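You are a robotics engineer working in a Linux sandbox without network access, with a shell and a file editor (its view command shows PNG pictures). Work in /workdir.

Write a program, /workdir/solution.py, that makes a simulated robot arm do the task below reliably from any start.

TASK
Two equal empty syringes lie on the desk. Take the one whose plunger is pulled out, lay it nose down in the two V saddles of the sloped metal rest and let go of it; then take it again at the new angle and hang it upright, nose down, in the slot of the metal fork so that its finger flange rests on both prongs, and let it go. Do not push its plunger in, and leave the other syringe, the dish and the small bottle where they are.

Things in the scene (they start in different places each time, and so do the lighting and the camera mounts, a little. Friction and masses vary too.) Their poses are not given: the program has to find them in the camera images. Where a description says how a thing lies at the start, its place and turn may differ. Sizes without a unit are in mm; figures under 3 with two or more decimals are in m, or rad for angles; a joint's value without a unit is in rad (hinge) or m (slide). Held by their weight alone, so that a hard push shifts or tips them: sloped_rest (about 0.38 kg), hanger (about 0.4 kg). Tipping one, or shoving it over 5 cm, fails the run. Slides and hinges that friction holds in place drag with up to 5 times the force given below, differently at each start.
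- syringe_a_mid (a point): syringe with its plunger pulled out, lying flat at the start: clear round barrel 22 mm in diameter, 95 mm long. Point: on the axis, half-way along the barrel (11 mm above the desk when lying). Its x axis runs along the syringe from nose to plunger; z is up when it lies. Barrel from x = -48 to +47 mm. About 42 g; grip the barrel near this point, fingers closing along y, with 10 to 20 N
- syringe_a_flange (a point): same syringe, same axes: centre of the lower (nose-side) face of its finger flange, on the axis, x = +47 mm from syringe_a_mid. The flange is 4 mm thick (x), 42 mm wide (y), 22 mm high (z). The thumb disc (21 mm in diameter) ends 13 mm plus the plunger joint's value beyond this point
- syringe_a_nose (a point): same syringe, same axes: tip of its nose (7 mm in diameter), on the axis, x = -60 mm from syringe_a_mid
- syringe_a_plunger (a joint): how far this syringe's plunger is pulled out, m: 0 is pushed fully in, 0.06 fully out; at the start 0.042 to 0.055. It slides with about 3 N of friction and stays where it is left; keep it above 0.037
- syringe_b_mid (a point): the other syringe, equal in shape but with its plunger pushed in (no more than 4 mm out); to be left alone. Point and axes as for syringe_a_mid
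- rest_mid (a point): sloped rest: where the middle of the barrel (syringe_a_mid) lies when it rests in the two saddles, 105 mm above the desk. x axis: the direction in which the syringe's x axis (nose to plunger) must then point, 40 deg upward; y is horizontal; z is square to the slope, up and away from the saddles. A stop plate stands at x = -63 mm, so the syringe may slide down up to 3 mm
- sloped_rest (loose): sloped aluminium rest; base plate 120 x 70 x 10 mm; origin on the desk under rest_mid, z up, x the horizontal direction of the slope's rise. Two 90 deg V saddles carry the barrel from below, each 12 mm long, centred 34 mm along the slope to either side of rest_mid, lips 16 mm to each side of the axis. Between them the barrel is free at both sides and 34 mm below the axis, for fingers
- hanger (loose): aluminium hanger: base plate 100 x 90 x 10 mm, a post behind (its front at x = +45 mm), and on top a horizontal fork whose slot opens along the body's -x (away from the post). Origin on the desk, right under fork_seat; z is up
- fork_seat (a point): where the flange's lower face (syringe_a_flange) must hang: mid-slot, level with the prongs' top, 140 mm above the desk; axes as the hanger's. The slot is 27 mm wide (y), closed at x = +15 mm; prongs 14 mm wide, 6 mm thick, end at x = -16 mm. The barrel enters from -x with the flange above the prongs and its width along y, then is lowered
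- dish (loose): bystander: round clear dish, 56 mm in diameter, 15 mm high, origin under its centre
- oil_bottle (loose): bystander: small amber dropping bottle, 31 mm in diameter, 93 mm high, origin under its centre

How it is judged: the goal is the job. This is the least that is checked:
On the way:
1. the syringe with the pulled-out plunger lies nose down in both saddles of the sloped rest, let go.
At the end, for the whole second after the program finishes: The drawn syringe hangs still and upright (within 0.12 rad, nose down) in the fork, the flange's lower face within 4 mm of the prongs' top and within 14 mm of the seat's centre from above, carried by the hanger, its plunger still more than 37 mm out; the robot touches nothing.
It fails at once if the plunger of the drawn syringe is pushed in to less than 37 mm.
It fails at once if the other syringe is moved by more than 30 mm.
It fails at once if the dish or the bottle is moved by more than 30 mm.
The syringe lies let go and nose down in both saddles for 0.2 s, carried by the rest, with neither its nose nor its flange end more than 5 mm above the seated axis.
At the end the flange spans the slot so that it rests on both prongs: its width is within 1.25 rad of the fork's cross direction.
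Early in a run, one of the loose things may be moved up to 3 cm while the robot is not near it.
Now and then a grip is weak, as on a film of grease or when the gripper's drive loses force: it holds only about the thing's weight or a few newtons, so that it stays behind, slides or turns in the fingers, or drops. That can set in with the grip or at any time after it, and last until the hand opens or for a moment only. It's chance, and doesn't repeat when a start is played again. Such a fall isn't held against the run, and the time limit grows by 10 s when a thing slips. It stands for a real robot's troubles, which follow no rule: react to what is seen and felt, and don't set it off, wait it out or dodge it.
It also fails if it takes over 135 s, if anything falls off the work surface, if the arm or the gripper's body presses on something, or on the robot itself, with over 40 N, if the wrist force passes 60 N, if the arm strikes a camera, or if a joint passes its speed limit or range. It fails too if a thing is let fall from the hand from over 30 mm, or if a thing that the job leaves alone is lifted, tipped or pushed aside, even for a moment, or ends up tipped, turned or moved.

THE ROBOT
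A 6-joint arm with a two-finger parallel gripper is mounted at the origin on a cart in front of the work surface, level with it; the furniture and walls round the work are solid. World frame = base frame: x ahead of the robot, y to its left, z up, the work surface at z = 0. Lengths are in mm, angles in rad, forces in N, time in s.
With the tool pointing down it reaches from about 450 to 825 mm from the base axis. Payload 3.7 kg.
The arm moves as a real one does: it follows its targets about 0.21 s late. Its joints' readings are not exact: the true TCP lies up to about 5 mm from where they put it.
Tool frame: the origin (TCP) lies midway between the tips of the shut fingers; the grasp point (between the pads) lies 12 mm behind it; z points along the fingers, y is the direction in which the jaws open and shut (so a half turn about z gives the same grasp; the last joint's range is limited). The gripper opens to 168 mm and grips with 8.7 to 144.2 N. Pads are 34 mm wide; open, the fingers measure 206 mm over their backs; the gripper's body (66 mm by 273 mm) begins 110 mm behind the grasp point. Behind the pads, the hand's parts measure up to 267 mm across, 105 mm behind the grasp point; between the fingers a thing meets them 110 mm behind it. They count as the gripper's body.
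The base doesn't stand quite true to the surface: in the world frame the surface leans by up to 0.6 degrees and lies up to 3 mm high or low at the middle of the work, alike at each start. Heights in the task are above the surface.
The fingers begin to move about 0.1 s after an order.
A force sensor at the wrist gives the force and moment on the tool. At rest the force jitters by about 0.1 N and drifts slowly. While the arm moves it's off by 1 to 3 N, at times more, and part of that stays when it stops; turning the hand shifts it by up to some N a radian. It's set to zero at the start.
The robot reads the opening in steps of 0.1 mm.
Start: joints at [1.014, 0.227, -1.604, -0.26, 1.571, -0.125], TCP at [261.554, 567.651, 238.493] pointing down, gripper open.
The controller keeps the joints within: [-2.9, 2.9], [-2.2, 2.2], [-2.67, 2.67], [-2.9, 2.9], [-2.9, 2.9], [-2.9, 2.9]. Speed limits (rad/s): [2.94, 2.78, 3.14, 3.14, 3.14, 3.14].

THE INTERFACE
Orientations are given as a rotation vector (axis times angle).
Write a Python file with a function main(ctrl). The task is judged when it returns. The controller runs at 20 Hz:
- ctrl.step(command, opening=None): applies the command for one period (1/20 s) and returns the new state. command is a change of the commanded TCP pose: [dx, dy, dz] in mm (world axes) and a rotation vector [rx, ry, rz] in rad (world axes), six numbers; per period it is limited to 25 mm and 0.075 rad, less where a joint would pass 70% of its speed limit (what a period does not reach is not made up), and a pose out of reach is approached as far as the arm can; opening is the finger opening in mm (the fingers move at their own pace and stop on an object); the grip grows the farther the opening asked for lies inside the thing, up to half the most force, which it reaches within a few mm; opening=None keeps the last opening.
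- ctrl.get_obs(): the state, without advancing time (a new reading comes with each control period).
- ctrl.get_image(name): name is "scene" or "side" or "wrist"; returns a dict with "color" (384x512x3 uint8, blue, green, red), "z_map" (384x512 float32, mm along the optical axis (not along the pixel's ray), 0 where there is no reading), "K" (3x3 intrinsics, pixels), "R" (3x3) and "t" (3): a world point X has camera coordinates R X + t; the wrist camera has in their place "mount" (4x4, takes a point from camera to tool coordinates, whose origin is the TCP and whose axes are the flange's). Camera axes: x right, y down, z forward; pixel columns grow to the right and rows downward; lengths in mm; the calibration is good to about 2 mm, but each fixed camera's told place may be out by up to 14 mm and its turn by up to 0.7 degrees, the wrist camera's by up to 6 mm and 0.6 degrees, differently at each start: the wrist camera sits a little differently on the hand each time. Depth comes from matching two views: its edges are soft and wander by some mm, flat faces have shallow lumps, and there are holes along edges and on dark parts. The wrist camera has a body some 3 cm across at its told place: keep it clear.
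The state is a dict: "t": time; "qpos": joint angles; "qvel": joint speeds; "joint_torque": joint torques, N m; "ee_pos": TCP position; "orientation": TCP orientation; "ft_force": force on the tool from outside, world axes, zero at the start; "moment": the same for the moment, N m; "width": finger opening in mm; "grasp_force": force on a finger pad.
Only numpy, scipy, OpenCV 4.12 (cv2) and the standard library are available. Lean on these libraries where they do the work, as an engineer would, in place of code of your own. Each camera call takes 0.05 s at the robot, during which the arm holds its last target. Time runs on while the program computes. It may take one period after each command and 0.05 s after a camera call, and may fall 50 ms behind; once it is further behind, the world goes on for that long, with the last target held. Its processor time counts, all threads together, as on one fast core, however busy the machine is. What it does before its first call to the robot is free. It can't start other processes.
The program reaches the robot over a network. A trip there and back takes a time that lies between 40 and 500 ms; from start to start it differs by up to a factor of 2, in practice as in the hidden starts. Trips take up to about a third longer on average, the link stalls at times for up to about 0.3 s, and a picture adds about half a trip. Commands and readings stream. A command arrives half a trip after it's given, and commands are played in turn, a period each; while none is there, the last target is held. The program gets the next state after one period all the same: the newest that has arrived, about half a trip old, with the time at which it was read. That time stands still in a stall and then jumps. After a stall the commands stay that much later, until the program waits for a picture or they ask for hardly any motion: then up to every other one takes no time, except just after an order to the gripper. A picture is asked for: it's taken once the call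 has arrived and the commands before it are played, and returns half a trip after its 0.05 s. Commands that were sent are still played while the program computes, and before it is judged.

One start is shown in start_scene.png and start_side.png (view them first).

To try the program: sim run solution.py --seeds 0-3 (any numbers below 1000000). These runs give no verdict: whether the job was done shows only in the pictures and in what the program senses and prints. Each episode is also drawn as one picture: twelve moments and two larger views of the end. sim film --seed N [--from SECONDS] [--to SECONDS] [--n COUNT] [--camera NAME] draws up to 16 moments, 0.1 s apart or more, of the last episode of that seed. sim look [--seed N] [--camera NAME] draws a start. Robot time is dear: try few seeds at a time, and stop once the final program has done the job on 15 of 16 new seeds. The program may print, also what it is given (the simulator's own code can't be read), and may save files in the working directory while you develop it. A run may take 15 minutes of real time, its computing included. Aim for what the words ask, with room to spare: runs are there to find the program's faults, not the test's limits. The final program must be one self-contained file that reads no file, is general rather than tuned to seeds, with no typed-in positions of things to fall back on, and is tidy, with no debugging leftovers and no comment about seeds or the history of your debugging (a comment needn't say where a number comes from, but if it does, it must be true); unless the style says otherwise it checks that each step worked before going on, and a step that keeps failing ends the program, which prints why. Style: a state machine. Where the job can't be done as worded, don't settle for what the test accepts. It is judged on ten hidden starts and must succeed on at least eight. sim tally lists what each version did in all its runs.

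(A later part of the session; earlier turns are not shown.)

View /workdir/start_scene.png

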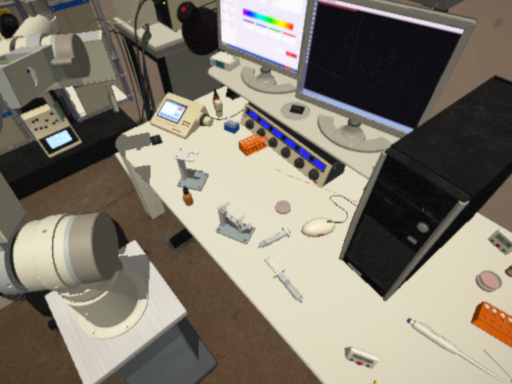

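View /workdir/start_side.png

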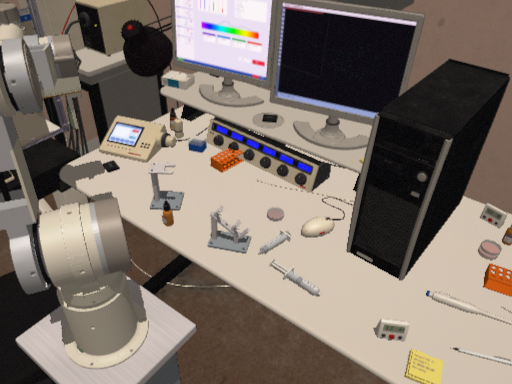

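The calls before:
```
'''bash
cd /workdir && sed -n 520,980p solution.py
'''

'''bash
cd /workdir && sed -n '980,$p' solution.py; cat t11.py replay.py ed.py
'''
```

```text


def match_syringe(view, guess, in_hand=False):
    """Fit the syringe near a guessed pose; return its pose and score."""
    T = fit_syringe(view, guess)
    return T, syringe_scores(view, T[None, :3, 3], T[None, :3, 0], in_hand)[0]


def best_syringe(view, mids, axes, in_hand=False):
    """Fit the most promising distinct guesses; return the best pose and its score."""
    scores = syringe_scores(view, mids, axes, in_hand)
    best = None, -np.inf
    for _ in range(3):
        k = np.argmax(scores)
        if scores[k] < max(0.0, best[1] - 0.3):
            break
        guess = pose_along(mids[k], axes[k], np.cross(view.tool[:3, 1], axes[k]) if in_hand else UP)
        best = max(best, match_syringe(view, guess, in_hand), key=lambda found: found[1])
        scores[(np.linalg.norm(mids - mids[k], axis=1) < 15) & (axes @ axes[k] > 0.95)] = -1
    return best


def find_syringe(view, around=None):
    """Search a view for the drawn syringe, lying anyhow; return its pose and score."""
    # A barrel is a ridge in the depth picture, and any two of its points give an axis.
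    depth = np.where(view.depth > 0, view.depth, cv2.dilate(view.depth, np.ones((7, 7))))
    depth = np.where(view.hand, np.float32(1e3), depth)
    size = int(36 * view.K[0, 0] / max(view.camera[2, 3] - 40, 200)) | 1
    relief = cv2.morphologyEx(depth, cv2.MORPH_BLACKHAT, np.ones((size, size), np.uint8))
    ridge = ((relief > 12) & (view.height > 13) & (view.height < 170) & ~view.hand)
    core = cv2.distanceTransform(ridge.astype(np.uint8), cv2.DIST_L2, 3) * depth / view.K[0, 0] > 6
    points = view.cloud[core & view.sound]
    radius = np.hypot(points[:, 0], points[:, 1])
    points = points[(radius > 330) & (radius < 850) & (points[:, 0] > radius / 2)]   # within reach
    if around is not None:
        points = points[np.linalg.norm(points - around[:3, 3], axis=1) < 110]
    for fixture in view.fixtures:
        points = points[fixture.shape(to_local(fixture.pose, points)) > 5]
    points = spread(thin(points, 4.0), 1200)
    a, b = points[cKDTree(points).query_pairs(65, output_type="ndarray").T]
    apart = np.flatnonzero(np.linalg.norm(a - b, axis=1) > 45)
    if not len(apart):
        return None, -np.inf
    apart = np.random.default_rng(0).permutation(apart)[:12000]
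    mids, axes = (a[apart] + b[apart]) / 2, unit(a[apart] - b[apart])
    mids += 10 * np.cross(unit(np.cross(axes, mids - view.camera[:3, 3])), axes)    # skin to axis
    # Keep the lines that look most like a barrel, then try the syringe all along them.
    gap = probe_gaps(view, mids, axes)
    likeness = (agreement(gap([(x, y, z) for x in (-32, -11, 11, 32)
                               for y, z in ((0, 11), (-6, 9), (6, 9))]), 3.0, 0.5)
                + emptiness(gap([(x, y, 3) for x in (-20, 0, 20) for y in (-18, 18)])))
    order = np.argsort(-likeness)
    kept = order[np.sort(first_in_cells(mids[order], 14.0))[:200]]
    mids, axes = np.tile(mids[kept], (2, 1)), np.vstack([axes[kept], -axes[kept]])
    slides = np.arange(-28, 29, 3.5)
    return best_syringe(view, np.vstack([mids + slide * axes for slide in slides]),
                        np.tile(axes, (len(slides), 1)))


def find_held_syringe(view):
    """Search the plane between the pads for a syringe that has slid or turned."""
    lean, along, inside = (g.ravel() for g in np.meshgrid(
        rad(np.arange(0, 360, 4)), np.arange(-48, 49, 4), (3, 8, 13, 18, 24)))
    axes = np.column_stack([np.cos(lean), 0 * lean, -np.sin(lean)])
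    mids = to_world(view.tool, -inside[:, None] * UP - along[:, None] * axes)
    return best_syringe(view, mids, axes @ view.tool[:3, :3].T, in_hand=True)


# ---------------------------------------------------------------- obstacles and paths

OVERVIEW_FLOOR = 170.0      # the fixed camera's points count as obstacles above this height


def walls_under(points, cell=10.0, extent=1100.0):
    """Skin of the solid columns under tall points, grown by a cell: their far sides are unseen."""
    points = points[(np.abs(points[:, :2]).max(axis=1) < extent) & (points[:, 0] > 0)]
    size = int(2 * extent / cell) + 1
    tops = np.zeros((size, size), np.float32)
    np.maximum.at(tops, tuple(np.rint((points[:, :2] + extent) / cell).astype(int).T), points[:, 2])
    kernel = np.ones((3, 3), np.uint8)
    tops = cv2.dilate(tops, kernel)
    beside = cv2.erode(tops, kernel)
    layers = []
    for z in np.arange(OVERVIEW_FLOOR - 50, 750, 15.0):
        xy = np.argwhere((tops > z - 15) & (beside < z)) * cell - extent
        layers.append(np.column_stack([xy, np.full(len(xy), z)]))
    return np.vstack(layers)


class Scene:
    """What is known of the desk and the things on it, and the room they leave."""

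    def __init__(self):
        self.rest = Fixture("rest", rest_shape, (117, 134), 31.0)
        self.hanger = Fixture("hanger", hanger_shape, (134, 147), 27.0)
        self.fixtures = self.rest, self.hanger
        self.desk = np.eye(4)
        self.syringe = None     # world pose when last seen
        self.overview = np.empty((0, 3))
        self.walls = np.empty((0, 3))
        self.clutter = np.empty((0, 3))

    def set_overview(self, image, q):
        """A fixed camera's cloud, for what stands too high for the wrist camera to see."""
        points = (camera_points(image)[sound_depth(image["z_map"])] - image["t"]) @ image["R"]
        x, y, _ = to_local(turn("z", q[0]), points).T
        robot = (x < np.linalg.norm(tool_pose(q)[:2, 3]) + 170) & (x > -250) & (np.abs(y - 40) < 240)
        points = points[~robot & (np.linalg.norm(points, axis=1) < 1300)]
        desk = fit_desk(points[np.linalg.norm(points, axis=1) < 850])
        points = points if desk is None else to_local(desk, points)
        tall = thin(points[points[:, 2] > OVERVIEW_FLOOR], 12.0)
        tall = tall[cKDTree(tall).query(tall, k=[7])[0][:, 0] < 22]     # no stray points
        self.overview = np.vstack([tall, thin(points[np.abs(points[:, 2] - 75) < 60], 5.0)])
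        self.walls = walls_under(tall)

    def align_overview(self):
        """Slide the fixed camera's cloud over the desk onto what the wrist camera has seen."""
        seen = [self.clutter] + [to_world(f.pose, f.points) for f in self.fixtures]
        tree = cKDTree(to_local(self.desk, np.vstack(seen)))
        low = self.overview[(self.overview[:, 2] < OVERVIEW_FLOOR)
                            & (np.linalg.norm(self.overview, axis=1) < 850)]
        centre = low.mean(axis=0)
        low = spread(low, 700) - centre

        def placed(v):
            return shift(*centre) @ shift(v[0], v[1]) @ turn("z", v[2] / 300)

        v = np.zeros(3)
        for reach in (25.0, 10.0, 5.0):
            v = least_squares(lambda v: np.minimum(tree.query(to_world(placed(v), low))[0], reach),
                              v + 1, diff_step=0.1, ftol=1e-4, max_nfev=20).x
        aligned = to_world(self.desk @ placed(v), self.overview - centre)
        self.walls = walls_under(aligned[self.overview[:, 2] > OVERVIEW_FLOOR])

    def absorb(self, view):
        """Forget what the view looks through, add what it shows, leave out modelled things."""
        usable = cv2.erode((view.sound | (view.depth == 0)).astype(np.uint8), np.ones((3, 3)))
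        fresh = view.cloud[(usable > 0) & view.sound & (view.height > 7) & (view.depth < 700)]
        kept = self.clutter[~(view.gap(self.clutter) > 4)]
        points = thin(np.vstack([thin(fresh, 6.0, 2), kept]), 6.0)
        models = [(f.shape, f.pose) for f in self.fixtures] + [(syringe_envelope, self.syringe)]
        for shape, T in models:
            if T is not None:
                points = points[shape(to_local(T, points)) > 11]
        self.clutter = points

    def obstacles(self, without=None, syringe=False):
        parts = [self.walls, self.clutter]
        parts += [to_world(f.pose, f.points[::4]) for f in self.fixtures
                  if f.pose is not None and f is not without]
        if syringe and self.syringe is not None:
            parts.append(to_world(self.syringe, SYRINGE_POINTS[::3]))
        return Obstacles(np.vstack(parts), self.desk)

    def height(self, T, points):
        """Height above the desk of the lowest of some points given in frame T."""
        return to_local(self.desk, to_world(T, points))[:, 2].min()


class Obstacles:
    """Clearance of the arm, the hand and the held syringe from a set of points."""
    FAR = 40.0

    def __init__(self, points, desk):
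        self.points, self.desk = points, desk
        self.tree = cKDTree(points, balanced_tree=False)

    def clearance(self, q, width, held=None):
        if q is None:
            return -np.inf
        *links, tool = link_frames(q)
        centres = np.vstack([to_world(F, s[:, :3]) for F, s in zip(links, LINK_SPHERES)])
        radii = np.concatenate([s[:, 3] for s in LINK_SPHERES])
        free = np.minimum(self.tree.query(centres, distance_upper_bound=110)[0], centres[:, 2])
        near = to_local(tool, self.points[self.tree.query_ball_point(to_world(tool, -110 * UP), 240)])
        gaps = [(free - radii).min(), hand_shape(near, width).min(initial=self.FAR)]
        if held is not None:
            gaps.append(syringe_envelope(to_local(held, near)).min(initial=self.FAR))
        return min(gaps)

    def along(self, poses, width, held=None):
        """Least clearance over some tool poses; negative if any is blocked or out of reach."""
        least = self.FAR
        for T in poses:
            least = min(least, self.clearance(joints_for(T), width, held))
            if least < 0:
                break
        return least

    def in_transit(self, q, width, held):
        """Clearance that counts the desk too."""
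        outline = hand_corners(width)
        if held is not None:
            outline = np.vstack([outline, to_world(held, SYRINGE_POINTS[::10])])
        height = to_local(self.desk, to_world(tool_pose(q), outline))[:, 2].min()
        return min(height, self.clearance(q, width, held))


def transit_shapes():
    """Pairs of control points for a path: each a share of every joint's way and a tool offset.

    Ever higher arches come first, then ever wilder random curves.
    """
    for rise in (0, 40, 90, 150, 220):
        yield (0.15, rise * UP), (0.85, rise * UP)
    rng = np.random.default_rng(0)
    for wild in np.linspace(0.4, 1.3, 500):
        yield [(np.repeat(share + wild * rng.uniform(-0.8, 0.8, 3), (1, 4, 1)),
                wild * rng.uniform((-200, -200, 0), (60, 200, 250))) for share in (0.25, 0.75)]


def plan_transit(obstacles, start, goal, width, held):
    """A Bezier curve in joint space that keeps clear of what is in the way."""
    ends = [obstacles.in_transit(q, width, held) for q in (start, goal)]
    if min(ends) < 2:
        raise StepFailed("no room at an end of the path")
    u = np.linspace(0, 1, int(np.clip(25 * np.abs(goal - start).max(), 16, 70)))[:, None]
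    weights = np.hstack([(1 - u) ** 3, 3 * u * (1 - u) ** 2, 3 * u ** 2 * (1 - u), u ** 3])
    order = np.argsort(np.arange(len(u)) % 7, kind="stable")    # coarse first, to fail early
    best, best_share = None, 0.45
    for tried, shape in enumerate(transit_shapes()):
        controls = [joints_for(shift(*offset) @ tool_pose(start + share * (goal - start)))
                    for share, offset in shape]
        if any(q is None for q in controls):
            continue
        path, share = weights @ np.array([start, *controls, goal]), np.inf
        # The room wanted grows to 25 mm from what there is at the two ends.
        wanted = np.minimum(25, np.minimum(*(0.8 * room + 50 * np.abs(path - q).max(axis=1)
                                             for room, q in zip(ends, (start, goal)))))
        for k in order:
            share = min(share, obstacles.in_transit(path[k], width, held) / wanted[k])
            if share <= best_share:
                break
        else:
            best, best_share = path, share
        if best is not None and best_share >= 1 - tried / 700:
            break
    if best is None:
        raise StepFailed("no free path")
    return best


# ---------------------------------------------------------------- robot

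class Robot:
    """Smooth, watched motions, the gripper and the wrist camera."""
    PERIOD = 0.05
    JOINT_SPEED, TURN_SPEED, RAMP = 1.5, 1.35, 0.4  # rad/s, rad/s, s
    BUMP_FORCE = 14.0
    SQUEEZE = 0.7       # an order this far inside the barrel grips it with about 17 N
    LEAST_GRIP = 10.0

    def __init__(self, ctrl):
        self.ctrl = ctrl
        self.obs = ctrl.get_obs()
        self.target = self.measured_pose()
        self.opening = self.obs["width"]
        self.gripping = False
        self.mount = None

    def measured_pose(self):
        return pose(self.obs["ee_pos"], self.obs["orientation"])

    def command(self, T):
        rotvec = Rotation.from_matrix(T[:3, :3] @ self.target[:3, :3].T).as_rotvec()
        self.obs = self.ctrl.step(np.r_[T[:3, 3] - self.target[:3, 3], rotvec], self.opening)
        self.target = T

    def wait(self, seconds):
        for _ in range(round(seconds / self.PERIOD)):
            self.command(self.target)

    def fingers_empty(self):
        return self.obs["grasp_force"] < 1 and self.obs["width"] < self.opening + 0.2

    def follow(self, path, speed):
        """Run along a joint path; turn back on a bump, stop if the grip is lost."""
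        poses = [tool_pose(q) for q in path]
        steps = np.linalg.norm(np.diff([T[:3, 3] for T in poses], axis=0), axis=1)
        rotations = Rotation.from_matrix([T[:3, :3] for T in poses])
        turns = (rotations[1:] * rotations[:-1].inv()).magnitude()
        durations = np.maximum.reduce([steps / speed, turns / self.TURN_SPEED,
                                       np.abs(np.diff(path, axis=0)).max(axis=1) / self.JOINT_SPEED])
        knots = np.r_[0, np.cumsum(durations + 1e-6)]
        ramp = np.hanning(round(self.RAMP / self.PERIOD) + 2)
        times = np.cumsum(np.convolve(np.ones(int(knots[-1] / self.PERIOD) + 1), ramp))
        times *= knots[-1] / times[-1]
        force, done, empty = self.obs["ft_force"], [self.target], 0
        for q in np.column_stack([np.interp(times, knots, joint) for joint in path.T]):
            self.command(tool_pose(q))
            done.append(self.target)
            if np.linalg.norm(self.obs["ft_force"] - force) > self.BUMP_FORCE:
                for T in done[:-25:-1]:
                    self.command(T)
                self.wait(0.5)
                raise StepFailed("bumped into something")
            empty = empty + 1 if self.gripping and self.fingers_empty() else 0
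            if empty > 3:
                raise GripLost("the fingers have closed on nothing")

    def line(self, T, speed):
        path = joint_path(straight(self.target, T, 8))
        if path is None:
            raise StepFailed("a straight move is out of reach")
        self.follow(path, speed)

    def grip(self):
        """Close on the barrel; close anew if the pads report too little force."""
        for _ in range(3):
            self.opening = BARREL + 4
            self.wait(0.6)
            self.opening = BARREL - self.SQUEEZE
            self.wait(0.7)
            for _ in range(20):
                if self.obs["grasp_force"] >= self.LEAST_GRIP:
                    self.gripping = True
                    return
                self.wait(self.PERIOD)
            if self.fingers_empty():
                raise GripLost("the fingers have closed on nothing")
        raise GripLost("the grip stays weak")

    def release(self, opening):
        self.wait(0.5)
        self.gripping = False
        for self.opening in np.linspace(self.opening, opening, 8):
            self.wait(self.PERIOD)
        self.wait(0.3)

    def look(self, scene):
        """A wrist picture taken with the arm at rest."""
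        self.wait(0.55)
        for _ in range(4):
            image = self.ctrl.get_image("wrist")
            self.obs = self.ctrl.get_obs()
            if np.abs(self.obs["qvel"]).max() < 0.02:
                break
            self.wait(0.2)
        else:
            raise StepFailed("the arm does not come to rest")
        tool = self.measured_pose()
        if distance(tool, self.target) > 3:
            self.target = tool
        if self.mount is None:
            self.mount = calibrated_mount(image, self.obs["width"])
        return View(image, tool, self.mount, self.obs["width"], scene)


# ---------------------------------------------------------------- the job

class State(Enum):
    SURVEY = auto()     # find the rest, the hanger and the drawn syringe
    PICK = auto()       # take the syringe from where it lies
    LAY = auto()        # lay it in the saddles and let go
    REGRASP = auto()    # check that it is seated and take it at the new angle
    HANG = auto()       # hang it in the fork and let go
    VERIFY = auto()     # check that it hangs
    PUT_DOWN = auto()   # lay a badly held syringe on the desk
    SEARCH = auto()     # find the syringe again
    DONE = auto()


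# A tool pose that places the syringe, the direction of the way in (pointing out), the hand's
# turn about the barrel (deg), the room to spare beyond the margins (mm), and its merit:
# that room less a price for awkwardness.
Placement = namedtuple("Placement", "tool out swing spare merit")
NO_PLACEMENT = Placement(None, None, None, -np.inf, -np.inf)
AMPLE = 2.5     # more room to spare than this is worth no more

PICK_OPTIONS = sorted(
    (abs(lean) / 3 + abs(along) / 3 + abs(roll) / 2 + abs(skew) / 6 + (22 - play) / 6 + 3.5 * flip,
     rad(lean), along, rad(roll), rad(skew), play, flip)
    for lean, along, roll, skew, play, flip in itertools.product(
        (0, 7, -7, 25, -25), (0, 5, -5, 18, -18, 26, -31), (0, 5, -5, 25, -25),
        (0, 12, -12, 24, -24, 36, -36, 48, -48), (22, 11), (False, True))
    if skew == 0 or (lean == roll == 0 and along < 20))


def grasp_frame(lean, along, inside=12.0, flip=False):
    """Tool pose in the syringe's frame.

    The hand leans towards the plunger by lean and meets the axis at x = along, which
    lies inside mm behind the fingertips. The camera is on the plunger's side unless flip.
    """
    return shift(along) @ turn("y", lean) @ HAND_DOWN @ turn("z", np.pi * flip) @ shift(z=inside)


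def half_turn(degrees):
    """An angle of the flange, which looks the same after half a turn, in -90 to 90 deg."""
    return (degrees + 90) % 180 - 90


def squared(held):
    """A held syringe's pose rolled so that its z axis faces the hand, and the flange's roll (deg)."""
    across = np.array([0, -np.copysign(1, held[0, 0]), 0])
    square = pose_along(held[:3, 3], held[:3, 0], np.cross(held[:3, 0], across))
    _, y, z = held[:3, 1] @ square[:3, :3]
    return square, half_turn(np.degrees(np.arctan2(z, y)))


def raised(T, height):
    return shift(z=height) @ T


class Job:
    MAX_TRIES = 6
    SEEN_FIXTURE, SEEN_SYRINGE = 0.4, 0.66      # least scores of a match
    FAST, CARRY, NEAR, FINE = 380.0, 300.0, 110.0, 45.0     # mm/s
    OPEN = 44.0
    TIP_GAP = 3.5       # fingertips above the desk
    HOVER = 75.0        # hand behind a grasp while it looks
    LEAST_SPARE = -1.0  # how far a plan at the fork may eat into its margins
    MOST_ASKEW = 50.0   # deg; beyond this the flange's hold on the prongs gets short
    SET_DOWN_GAP = 1.0  # the syringe is let go this far above its seat
    LIFT = 3.0          # and enters the fork this much higher still
    BACK_OFF = 32.0     # hand's retreat from the rest after letting go
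    # Tool places (x, y, z, yaw) from which the camera covers the band the arm can reach.
    LOOKOUTS = ((470, 200, 280, 0), (460, -130, 270, 0), (430, -200, 250, -0.9),
                (430, 330, 270, 0.8), (500, 30, 250, -1.5), (500, 30, 250, 1.5))

    def __init__(self, ctrl):
        self.scene = Scene()
        self.robot = Robot(ctrl)
        self.held = None        # the syringe's pose in the tool frame while it is gripped
        self.laid = False       # it has been seen lying free in the saddles

    def run(self):
        handlers = {State.SURVEY: self.survey, State.PICK: self.pick, State.LAY: self.lay,
                    State.REGRASP: self.regrasp, State.HANG: self.hang, State.VERIFY: self.verify,
                    State.PUT_DOWN: self.put_down, State.SEARCH: self.search}
        state, tries, trouble = State.SURVEY, Counter(), "none"
        while state is not State.DONE:
            tries[state] += 1
            if tries[state] > self.MAX_TRIES:
                print(f"giving up: {state.name} keeps failing; last trouble: {trouble}")
                return
            print(f"{self.robot.obs['t']:6.1f} s  {state.name}")
            try:
                state = handlers[state]()
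            except StepFailed as failure:
                trouble = f"{state.name}: {failure}"
                print(f"{self.robot.obs['t']:6.1f} s  {trouble}")
                state = self.after_failure(state, failure)
        print(f"{self.robot.obs['t']:6.1f} s  done: the syringe hangs in the fork")

    def after_failure(self, state, failure):
        if state is State.SURVEY:
            return state
        if isinstance(failure, GripUnfit):
            return State.PUT_DOWN
        if isinstance(failure, GripLost) or self.held is None:
            return State.SEARCH
        return state if state in (State.LAY, State.HANG) else State.PUT_DOWN

    # -- moving and looking

    def go(self, T):
        obstacles = self.scene.obstacles(syringe=self.held is None)
        start, goal = joints_for(self.robot.target), joints_for(T)
        if start is None or goal is None:
            raise StepFailed("a pose is out of reach")
```

```text
            raise StepFailed("a pose is out of reach")
        if obstacles.in_transit(start, self.robot.opening, self.held) < 2:
            self.robot.line(self.robot.target @ shift(z=-self.BACK_OFF), self.NEAR)
            start = joints_for(self.robot.target)
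        path = plan_transit(obstacles, start, goal, self.robot.opening, self.held)
        self.robot.follow(path, self.FAST if self.held is None else self.CARRY)

    def go_to_lookout(self, poses, fixture):
        """Go to the pose that has room and from which the held syringe hides least of a fixture."""
        obstacles = self.scene.obstacles()
        top = to_world(fixture.pose, fixture.probes[fixture.probes[:, 2] > 20][::2])
        camera = self.robot.mount[:3, 3]

        def merit(T):
            shares = np.linspace(0.35, 1, 25)
            rays = (camera + shares[:, None, None] * (to_local(T, top) - camera)).reshape(-1, 3)
            blocked = (syringe_envelope(to_local(self.held, rays)) < 3) | (hand_shape(rays, BARREL) < 1)
            hidden = blocked.reshape(len(shares), -1).any(axis=0).mean()
            return min(obstacles.along([T], BARREL, self.held), 25) - 20 * hidden

        self.go(max(poses, key=merit))

    def look(self):
        view = self.robot.look(self.scene)
        self.scene.desk = view.desk
        return view

    def update(self, view, needed=None, partly_hidden=False):
        """Follow the rest and the hanger, which may have been moved, and note the obstacles."""
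        for fixture in self.scene.fixtures:
            T, score = find_fixture(view, fixture, self.scene.syringe)
            # The one that the hand hovers over is sure to be there, but is partly hidden.
            if score > self.SEEN_FIXTURE / (2 if fixture is needed else 1):
                if partly_hidden and distance(T, fixture.pose) < 4:
                    T = straight(fixture.pose, T, 3)[1]     # trust it half
                fixture.pose = T
            elif fixture is needed:
                raise StepFailed(f"the {fixture.name} is not recognised")
        self.scene.absorb(view)

    def syringe_at(self, view, expected):
        """The syringe's pose if it is seen at about the expected one, else None."""
        T, score = match_syringe(view, expected)
        return T if score > self.SEEN_SYRINGE else None

    def measure_grip(self, view):
        """Update how the syringe sits in the fingers."""
        expected = view.tool @ self.held
        T, score = match_syringe(view, expected, in_hand=True)
        if score < self.SEEN_SYRINGE + 0.1 or distance(T, expected) > 4:
            found = find_held_syringe(view)
            if found[1] > score + 0.03:
                T, score = found
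        between_pads = np.hypot(*to_local(T, to_world(view.tool, -18 * UP))[1:]) < 18
        if self.robot.fingers_empty() and not (score > self.SEEN_SYRINGE and between_pads):
            raise GripLost("the syringe is not in the hand")
        self.scene.syringe, self.held = T, inv(view.tool) @ T
        if score < self.SEEN_SYRINGE or self.robot.fingers_empty():
            raise GripUnfit("the syringe is in the hand, but loose or not well seen")

    def take(self, grasp, held, way_out):
        """Go in from the hover pose, grip, lift and check the grip."""
        self.robot.line(grasp @ shift(z=-45), self.NEAR)
        self.robot.line(grasp, self.NEAR)
        self.robot.wait(0.3)
        self.held = held
        self.robot.grip()
        self.robot.line(shift(*way_out) @ grasp, self.NEAR)
        self.measure_grip(self.look())

    def let_go(self, retreat):
        self.robot.release(self.OPEN)
        self.scene.syringe, self.held = self.robot.target @ self.held, None
        self.robot.line(self.robot.target @ shift(z=-retreat), self.NEAR)

    def is_seated(self, T):
        seat = self.scene.rest.pose @ REST_MID
        ends = to_local(seat, to_world(T, np.array([(-60.0, 0, 0), (47.0, 0, 0)])))
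        return np.abs(ends[:, 1:]).max() < 3.5 and -54 > ends[0, 0] > -66

    def is_hanging(self, T):
        hanger = self.scene.hanger.pose
        x, y, z = to_local(hanger, to_world(T, np.array([47.0, 0, 0])))
        return np.hypot(x, y) < 11 and abs(z - FORK_TOP) < 3.5 and T[:3, 0] @ hanger[:3, 2] > np.cos(0.1)

    # -- planning of grasps and placements

    @staticmethod
    def fixture_spare(fixture, tool):
        """Room between the closed hand and a fixture beyond a margin of 2.5 mm."""
        gap = hand_shape(to_local(inv(fixture.pose) @ tool, fixture.top_points), BARREL).min()
        return min(gap - 2.5, AMPLE)

    def lay_plan(self, held, obstacles, swings=(0, -12, 12, -24, 24, -36, 36, -48)):
        """The best way to seat the held syringe, the hand turned about it by one of swings."""
        rest, best = self.scene.rest, NO_PLACEMENT
        held, roll = squared(held)
        seat = rest.pose @ REST_MID
        out = seat[:3, 2]
        # The price is mostly for a flange that does not come to lie level.
        for price, swing in sorted((abs(half_turn(s + roll)) / 50 + abs(s) / 200, s) for s in swings):
            if AMPLE - price <= best.merit:
                break
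            tools = [seat @ shift(along, 0, self.SET_DOWN_GAP) @ turn("x", rad(swing)) @ inv(held)
                     for along in (2, 1, 3, 0, 4, 5)]
            spares = [self.fixture_spare(rest, T) for T in tools]
            tool, spare = tools[np.argmax(spares)], max(spares)
            if spare - price > best.merit:
                poses = tool, shift(*self.BACK_OFF * out) @ tool, tool @ shift(z=-self.BACK_OFF)
                spare = min(spare, (obstacles.along(poses, self.OPEN, held) - 8) / 8)
            if spare > 0 and spare - price > best.merit:
                best = Placement(tool, out, swing, spare, spare - price)
        return best

    def hang_plan(self, held, obstacles, swings=range(-48, 49, 8)):
        """The best way to hang the held syringe, the hand turned about it by one of swings."""
        hanger, best = self.scene.hanger, NO_PLACEMENT
        held, roll = squared(held)
        # The price is mostly for a flange that comes to lie askew on the prongs.
        for price, swing in sorted((abs(half_turn(s + roll)) / 20 + abs(s) / 100, s) for s in swings):
            if AMPLE - price <= best.merit:
                break
            seat = hanger.pose @ shift(z=self.SET_DOWN_GAP) @ turn("z", rad(swing)) @ FORK_SEAT
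            tool = seat @ inv(held)
            if abs(half_turn(swing + roll)) > self.MOST_ASKEW or joints_for(tool) is None:
                continue
            # Coming in along the fingers' slope keeps their distance from the prongs.
            climb = -tool[2, 2] / np.hypot(tool[0, 2], tool[1, 2]) * np.cos(rad(swing))
            out = -hanger.pose[:3, 0] + np.clip(climb, 0.1, 0.9) * hanger.pose[:3, 2]
            poses = [shift(*back * out) @ raised(tool, self.LIFT) for back in (0, 15, 30, 70)]
            spare = min(self.fixture_spare(hanger, T) for T in poses[:3])
            if spare > self.LEAST_SPARE and spare - price > best.merit:
                poses += [tool, tool @ shift(z=-self.HOVER)]
                spare = min(spare, (obstacles.along(poses, self.OPEN, held) - 7) / 3)
            if spare > self.LEAST_SPARE and spare - price > best.merit:
                best = Placement(tool, out, swing, spare, spare - price - 3 * max(0, -spare))
        return best

    def pick_options(self):
        """Grasps on the lying syringe, plainest first: cost, tool pose, opening, held pose.

        A skewed grasp turns the syringe on the desk as the fingers close; it keeps the
        gripper's long body clear of tall things.
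        """
        scene = self.scene
        T = pose_along(scene.syringe[:3, 3], scene.syringe[:3, 0], scene.desk[:3, 2])
        if abs(T[:3, 0] @ scene.desk[:3, 2]) < 0.04:
            T = pose_along(T[:3, 3], unit(np.cross(T[:3, 1], scene.desk[:3, 2])), scene.desk[:3, 2])
        for cost, lean, along, roll, skew, play, flip in PICK_OPTIONS:
            opening = BARREL / np.cos(skew) + 34 * np.tan(abs(skew)) + play
            tool = (T @ shift(along) @ turn("z", skew) @ turn("x", roll)
                    @ grasp_frame(lean, 0, flip=flip))
            short = self.TIP_GAP - scene.height(tool, hand_corners(opening))
            deepest = 12 - max(0, short) / max(-tool[2, 2], 0.3)
            for inside in {deepest, min(deepest, 6.0)}:
                # The pads are grooved: the barrel must cross the lands at both their edges.
                if inside - 13.5 * np.tan(abs(lean)) >= 3:
                    yield (cost + (deepest - inside) / 2, tool @ shift(z=inside - 12), opening,
                           inv(turn("x", roll) @ grasp_frame(lean, along, inside, flip)))

    def pick_plan(self):
        """The grasp with most room for its cost; one that does not fit the rest comes last."""
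        obstacles, round_rest = self.scene.obstacles(), self.scene.obstacles(without=self.scene.rest)
        best, best_merit, ample = None, -np.inf, 16.0
        for cost, tool, opening, held in self.pick_options():
            if ample - cost < best_merit - 3:
                break
            turned = (tool @ held)[:3, 0] @ self.scene.syringe[:3, 0] < np.cos(0.1)
            room = obstacles.along([tool], opening, held if turned else None)
            if room > 3 and min(room, ample) - cost > best_merit:
                above = [tool @ shift(z=-back) for back in (35, self.HOVER)]
                room = min(room, obstacles.along(above, opening))
            if room > 3 and min(room, ample) - cost > best_merit:
                shallow = max(0, 6 + held[2, 3])
                unfit = self.lay_plan(held, round_rest).spare < 0.7
                merit = min(room, ample) - cost - shallow - 15 * unfit
                if merit > best_merit:
                    best, best_merit = (tool, opening, held), merit
        if best is None:
            raise StepFailed("no room to grasp the syringe")
        return best

    def regrasp_plan(self):
        """The grasp on the seated syringe that leaves most room here and at the fork.

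        Where the arm cannot face the fork squarely, the hand is rolled about the barrel
        now, so that the flange still comes to lie across the slot.
        """
        scene = self.scene
        normal = (scene.rest.pose @ REST_MID)[:3, 2]
        T = scene.syringe @ turn("x", np.pi * (scene.syringe[:3, 2] @ normal < 0))
        upright = turn("x", -np.arcsin(T[:3, 1] @ normal))
        round_rest, round_fork = scene.obstacles(scene.rest), scene.obstacles(scene.hanger)
        best, best_merit = None, -np.inf
        for roll, lean in itertools.product((0, -12, 12, -24, 24, -36), (27, 21, 33, 15, 38)):
            price = abs(roll) / 100
            if AMPLE - 2 * price - 0.2 <= best_merit:
                break
            frames = [upright @ turn("x", rad(roll)) @ grasp_frame(rad(lean), along, inside=15.0)
                      for along in range(-4, 6)]
            spares = [self.fixture_spare(scene.rest, T @ frame) for frame in frames]
            k = np.argmax(spares)   # the first that fits well: as far from the flange as can be
            tool, held = T @ frames[k], inv(frames[k])
            spare = min(spares[k], round_rest.along((tool, tool @ shift(z=-self.HOVER)), self.OPEN) - 8)
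            if spare > 0 and spare - price > best_merit:
                merit = self.hang_plan(held, round_fork).merit - price - (AMPLE - spare)
                if merit > best_merit:
                    best, best_merit = (tool, held), merit
        if best is None:
            raise StepFailed("no grasp fits both the rest and the fork")
        return best

    def put_down_pose(self, x, y, yaw):
        """Tool pose that holds the syringe just above the desk, as level as the hand allows."""
        held = squared(self.held)[0]
        lean = np.arctan2(-inv(held)[0, 2], -inv(held)[2, 2])
        slant = np.clip(lean, -rad(50), rad(50)) - lean
        tool = self.scene.desk @ shift(x, y) @ turn("z", yaw) @ turn("y", slant) @ inv(held)
        return self.just_above_desk(tool)

    def just_above_desk(self, tool):
        lowest = min(self.scene.height(tool, hand_corners(self.OPEN)),
                     self.scene.height(tool @ self.held, SYRINGE_POINTS))
        return raised(tool, self.TIP_GAP - lowest)

    # -- states

    def visit_lookouts(self, order):
        """Yield a view from each of the lookouts that can be reached."""
        for x, y, z, yaw in order:
            T = shift(x, y, z) @ turn("z", yaw) @ HAND_DOWN
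            if self.scene.obstacles().along([T], self.OPEN) > 20:
                self.go(T)
                yield self.look()

    def survey(self):
        robot, scene = self.robot, self.scene
        if robot.mount is None:
            scene.set_overview(robot.ctrl.get_image("scene"), robot.obs["qpos"])
            self.look()
        robot.opening = self.OPEN
        best = 0.0
        for count, view in enumerate(self.visit_lookouts(self.LOOKOUTS), 1):
            T, score = find_syringe(view)
            if score > max(self.SEEN_SYRINGE, best - 0.15):
                scene.syringe, best = T, score
            self.update(view)
            if count >= 2 and best > 0 and all(f.pose is not None for f in scene.fixtures):
                scene.align_overview()
                return State.PICK
        raise StepFailed("the rest, the hanger and the drawn syringe were not all found")

    def pick(self):
        scene = self.scene
        grasp, opening, held = self.pick_plan()
        for _ in range(3):
            self.robot.opening = max(opening, self.OPEN)
            self.go(grasp @ shift(z=-self.HOVER))
            view = self.look()
            T, score = find_syringe(view, around=scene.syringe)
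            if score < self.SEEN_SYRINGE:
                raise StepFailed("the syringe is not where it was")
            scene.syringe = T
            self.update(view)
            planned, (grasp, opening, held) = grasp, self.pick_plan()
            if alike(planned, grasp, 12, 0.15):
                break
        else:
            self.go(grasp @ shift(z=-self.HOVER))
        self.robot.opening = opening
        self.take(grasp, held, -45 * grasp[:3, 2])
        return State.LAY

    def lay(self):
        scene = self.scene

        def plan(**choice):
            found = self.lay_plan(self.held, scene.obstacles(without=scene.rest), **choice)
            if found.tool is None:
                raise GripUnfit("the syringe cannot be laid in the rest as it is held")
            return found

        tool = plan().tool
        self.go_to_lookout([tool @ shift(ahead, side, -back) for back in (85, 60, 120, 35)
                            for ahead in (-45, 0) for side in (40, -45, 75, -75)], scene.rest)
        view = self.look()
        self.measure_grip(view)
        self.update(view, needed=scene.rest)
        place = plan()
        self.go(shift(*30 * place.out) @ place.tool)
        self.measure_grip(self.look())
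        planned, place = place, plan(swings=[place.swing])
        if not alike(planned.tool, place.tool, 6, 0.1):
            raise StepFailed("the syringe has slipped above the rest")
        self.robot.line(shift(*15 * place.out) @ place.tool, self.NEAR)
        self.robot.line(place.tool, self.FINE)
        self.let_go(self.BACK_OFF)
        scene.syringe = scene.rest.pose @ REST_MID @ shift(-2)     # it slides towards the stop
        return State.REGRASP

    def regrasp(self):
        scene = self.scene
        self.robot.opening = self.OPEN
        self.go(self.regrasp_plan()[0] @ shift(z=-self.HOVER))
        view = self.look()
        T = self.syringe_at(view, scene.syringe)
        if T is None:
            raise StepFailed("the syringe is not seen in the rest")
        scene.syringe = T
        self.update(view, partly_hidden=True)
        if not self.is_seated(T):
            raise StepFailed("the syringe does not lie in both saddles")
        self.laid = True
        grasp, held = self.regrasp_plan()
        if not alike(grasp @ shift(z=-self.HOVER), self.robot.target, 10, 0.07):
            self.go(grasp @ shift(z=-self.HOVER))
        self.take(grasp, held, 45 * unit((scene.rest.pose @ REST_MID)[:3, 2] + UP))
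        return State.HANG

    def hang(self):
        scene = self.scene

        def plan(**choice):
            found = self.hang_plan(self.held, scene.obstacles(without=scene.hanger), **choice)
            if found.tool is None:
                raise GripUnfit("the syringe cannot be hung as it is held")
            return found

        def before_slot(place, back):
            return shift(*back * place.out) @ raised(place.tool, self.LIFT)

        place = plan()
        self.go_to_lookout([raised(before_slot(place, back), rise) @ shift(y=side)
                            for back, rise in ((70, 0), (80, 10), (80, 45))
                            for side in (0, 25, -25, 45, -45, 65, -65)], scene.hanger)
        view = self.look()
        self.measure_grip(view)
        self.update(view, needed=scene.hanger)
        place = plan()
        self.go(before_slot(place, 42))
        view = self.look()
        self.measure_grip(view)
        self.update(view, partly_hidden=True)
        planned, place = place, plan(swings=[place.swing])
        if not alike(planned.tool, place.tool, 6, 0.1):
            raise StepFailed("the syringe has slipped before the fork")
        self.robot.line(before_slot(place, 36), self.FINE)
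        self.robot.line(before_slot(place, 0), self.FINE)
        try:
            self.measure_grip(self.look())
            tool = plan(swings=[place.swing]).tool
            if not alike(tool, place.tool, 6, 0.1):
                raise GripUnfit("the syringe has slipped on its way into the fork")
        except GripUnfit:
            self.robot.line(before_slot(place, 42), self.FINE)
            raise
        self.robot.line(tool, self.FINE)
        self.let_go(self.HOVER)
        return State.VERIFY

    def verify(self):
        view = self.look()
        T = self.syringe_at(view, self.scene.hanger.pose @ FORK_SEAT)
        if T is None or not self.is_hanging(T):
            raise StepFailed("the syringe does not hang in the fork")
        return State.DONE

    def put_down(self):
        scene = self.scene
        obstacles, here = scene.obstacles(), joints_for(self.robot.target)
        spots = []
        for radius, bearing, yaw in itertools.product(
                (470, 530, 590), np.arange(-0.6, 0.61, 0.1), np.arange(8) * np.pi / 4):
            tool = self.put_down_pose(radius * np.cos(bearing), radius * np.sin(bearing), yaw)
            q = joints_for(tool)
            if q is not None:
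                spots.append((np.abs(q - here).max() + distance(tool, self.robot.target) / 300, tool))
        spots = [tool for _, tool in sorted(spots, key=lambda spot: spot[0])]

        def has_room(T, room):
            ways_out = raised(T, 70), T @ shift(z=-self.HOVER)
            return (obstacles.along([T], self.OPEN, self.held) > room
                    and obstacles.along(ways_out, self.OPEN) > 15)

        tool = next((T for room in (35, 15) for T in spots if has_room(T, room)), None)
        if tool is None:
            raise StepFailed("no free place on the desk")
        self.go(raised(tool, 70))
        try:
            self.measure_grip(self.look())
        except GripUnfit:
            pass    # it is put down all the same, by the best estimate there is
        self.robot.line(self.just_above_desk(tool), self.NEAR)
        self.let_go(self.HOVER)
        return State.SEARCH

    def search(self):
        robot, scene = self.robot, self.scene
        robot.gripping = False
        view = self.look()
        if self.held is not None:
            try:
                self.measure_grip(view)
                return State.PUT_DOWN
            except GripLost:
                scene.syringe = self.held = None
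                robot.release(self.OPEN)
        robot.opening = self.OPEN
        # First from over the place where it was lost, then from the nearest lookouts.
        x, y = robot.target[:2, 3]
        yaw = np.arctan2(robot.target[1, 0], robot.target[0, 0])
        lookouts = [(x - 90 * np.cos(a), y - 90 * np.sin(a), 240, a) for a in (yaw, np.arctan2(y, x))]
        lookouts += sorted(self.LOOKOUTS, key=lambda p: np.hypot(p[0] - x, p[1] - y) + 150 * abs(p[3]))
        for view in itertools.chain([view], self.visit_lookouts(lookouts)):
            T = self.syringe_at(view, scene.hanger.pose @ FORK_SEAT)
            if T is not None and self.is_hanging(T) and self.laid:
                scene.syringe = T
                if distance(robot.target, T) < self.HOVER - 15:
                    robot.line(robot.target @ shift(z=-self.HOVER), self.NEAR)
                return State.VERIFY
            T, score = find_syringe(view)
            if score < self.SEEN_SYRINGE:
                T = self.syringe_at(view, scene.rest.pose @ REST_MID)
            if T is not None:
                scene.syringe = T
                self.update(view)
                return State.REGRASP if self.is_seated(T) else State.PICK
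        raise StepFailed("the syringe is nowhere to be seen")


def main(ctrl):
    Job(ctrl).run()
from replay import *
J,L=rebuild('49cb');sc=J.scene;H=sc.hanger.pose;print(H[:3,3],np.degrees(np.arctan2(H[1,0],H[0,0])),to_local(H,sc.rest.pose[:3,3]))
ob=sc.obstacles(sc.hanger)
for lean in (10,21,27,33,38,44):
  held=inv(grasp_frame(rad(lean),-1,15));print('lean',lean)
  for s in range(-72,73,12):
    tool=H@shift(z=1)@turn('z',rad(s))@FORK_SEAT@inv(held)
    if joints_for(tool) is None: continue
    climb=-tool[2,2]/np.hypot(tool[0,2],tool[1,2])*np.cos(rad(s));out=-H[:3,0]+np.clip(climb,.1,.9)*H[:3,2]
    P=[shift(*b*out)@raised(tool,3) for b in (0,15,30,42,70)]
    print('   ',s,'fork %.1f'%min(J.fixture_spare(sc.hanger,T) for T in P[:3]),np.array([ob.along([T],44,held) for T in P+[tool@shift(z=-75)]]).round(0))
from solution import *
import pickle,sys,g
np.set_printoptions(precision=2,suppress=True)
class C:
    def get_obs(s): return s.o
    def step(s,c,op=None): s.n+=1; return s.o
def rebuild(r,upto=None):
    L=pickle.load(open(f'data/r_{r}.pkl','rb'));I=L['img'];c=C();c.o=I[1][2];c.n=0;J=Job(c);sc=J.scene
    sc.set_overview(I[0][1],c.o['qpos']);M=J.robot.mount=calibrated_mount(I[1][1],168);J.robot.opening=44
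    for k,(n,im,o,i) in list(enumerate(I))[2:upto]:
        v=View(im,pose(o['ee_pos'],o['orientation']),M,o['width'],sc);sc.desk=v.desk;J.robot.target=v.tool
        if i['held'] is not None: continue
        T,s=find_syringe(v)
        if s>.66: sc.syringe=T
        J.update(v)
        if k==3: sc.align_overview()
    return J,L
class Ed:
    def __init__(s): s.s=open('solution.py').read()
    def rep(s,a,b):
        assert s.s.count(a)==1,(s.s.count(a),a)
        s.s=s.s.replace(a,b)
    def between(s,a,b,new):
        i=s.s.index(a);j=s.s.index(b,i);s.s=s.s[:i]+new+s.s[j:]
    def save(s): open('solution.py','w').write(s.s)
```

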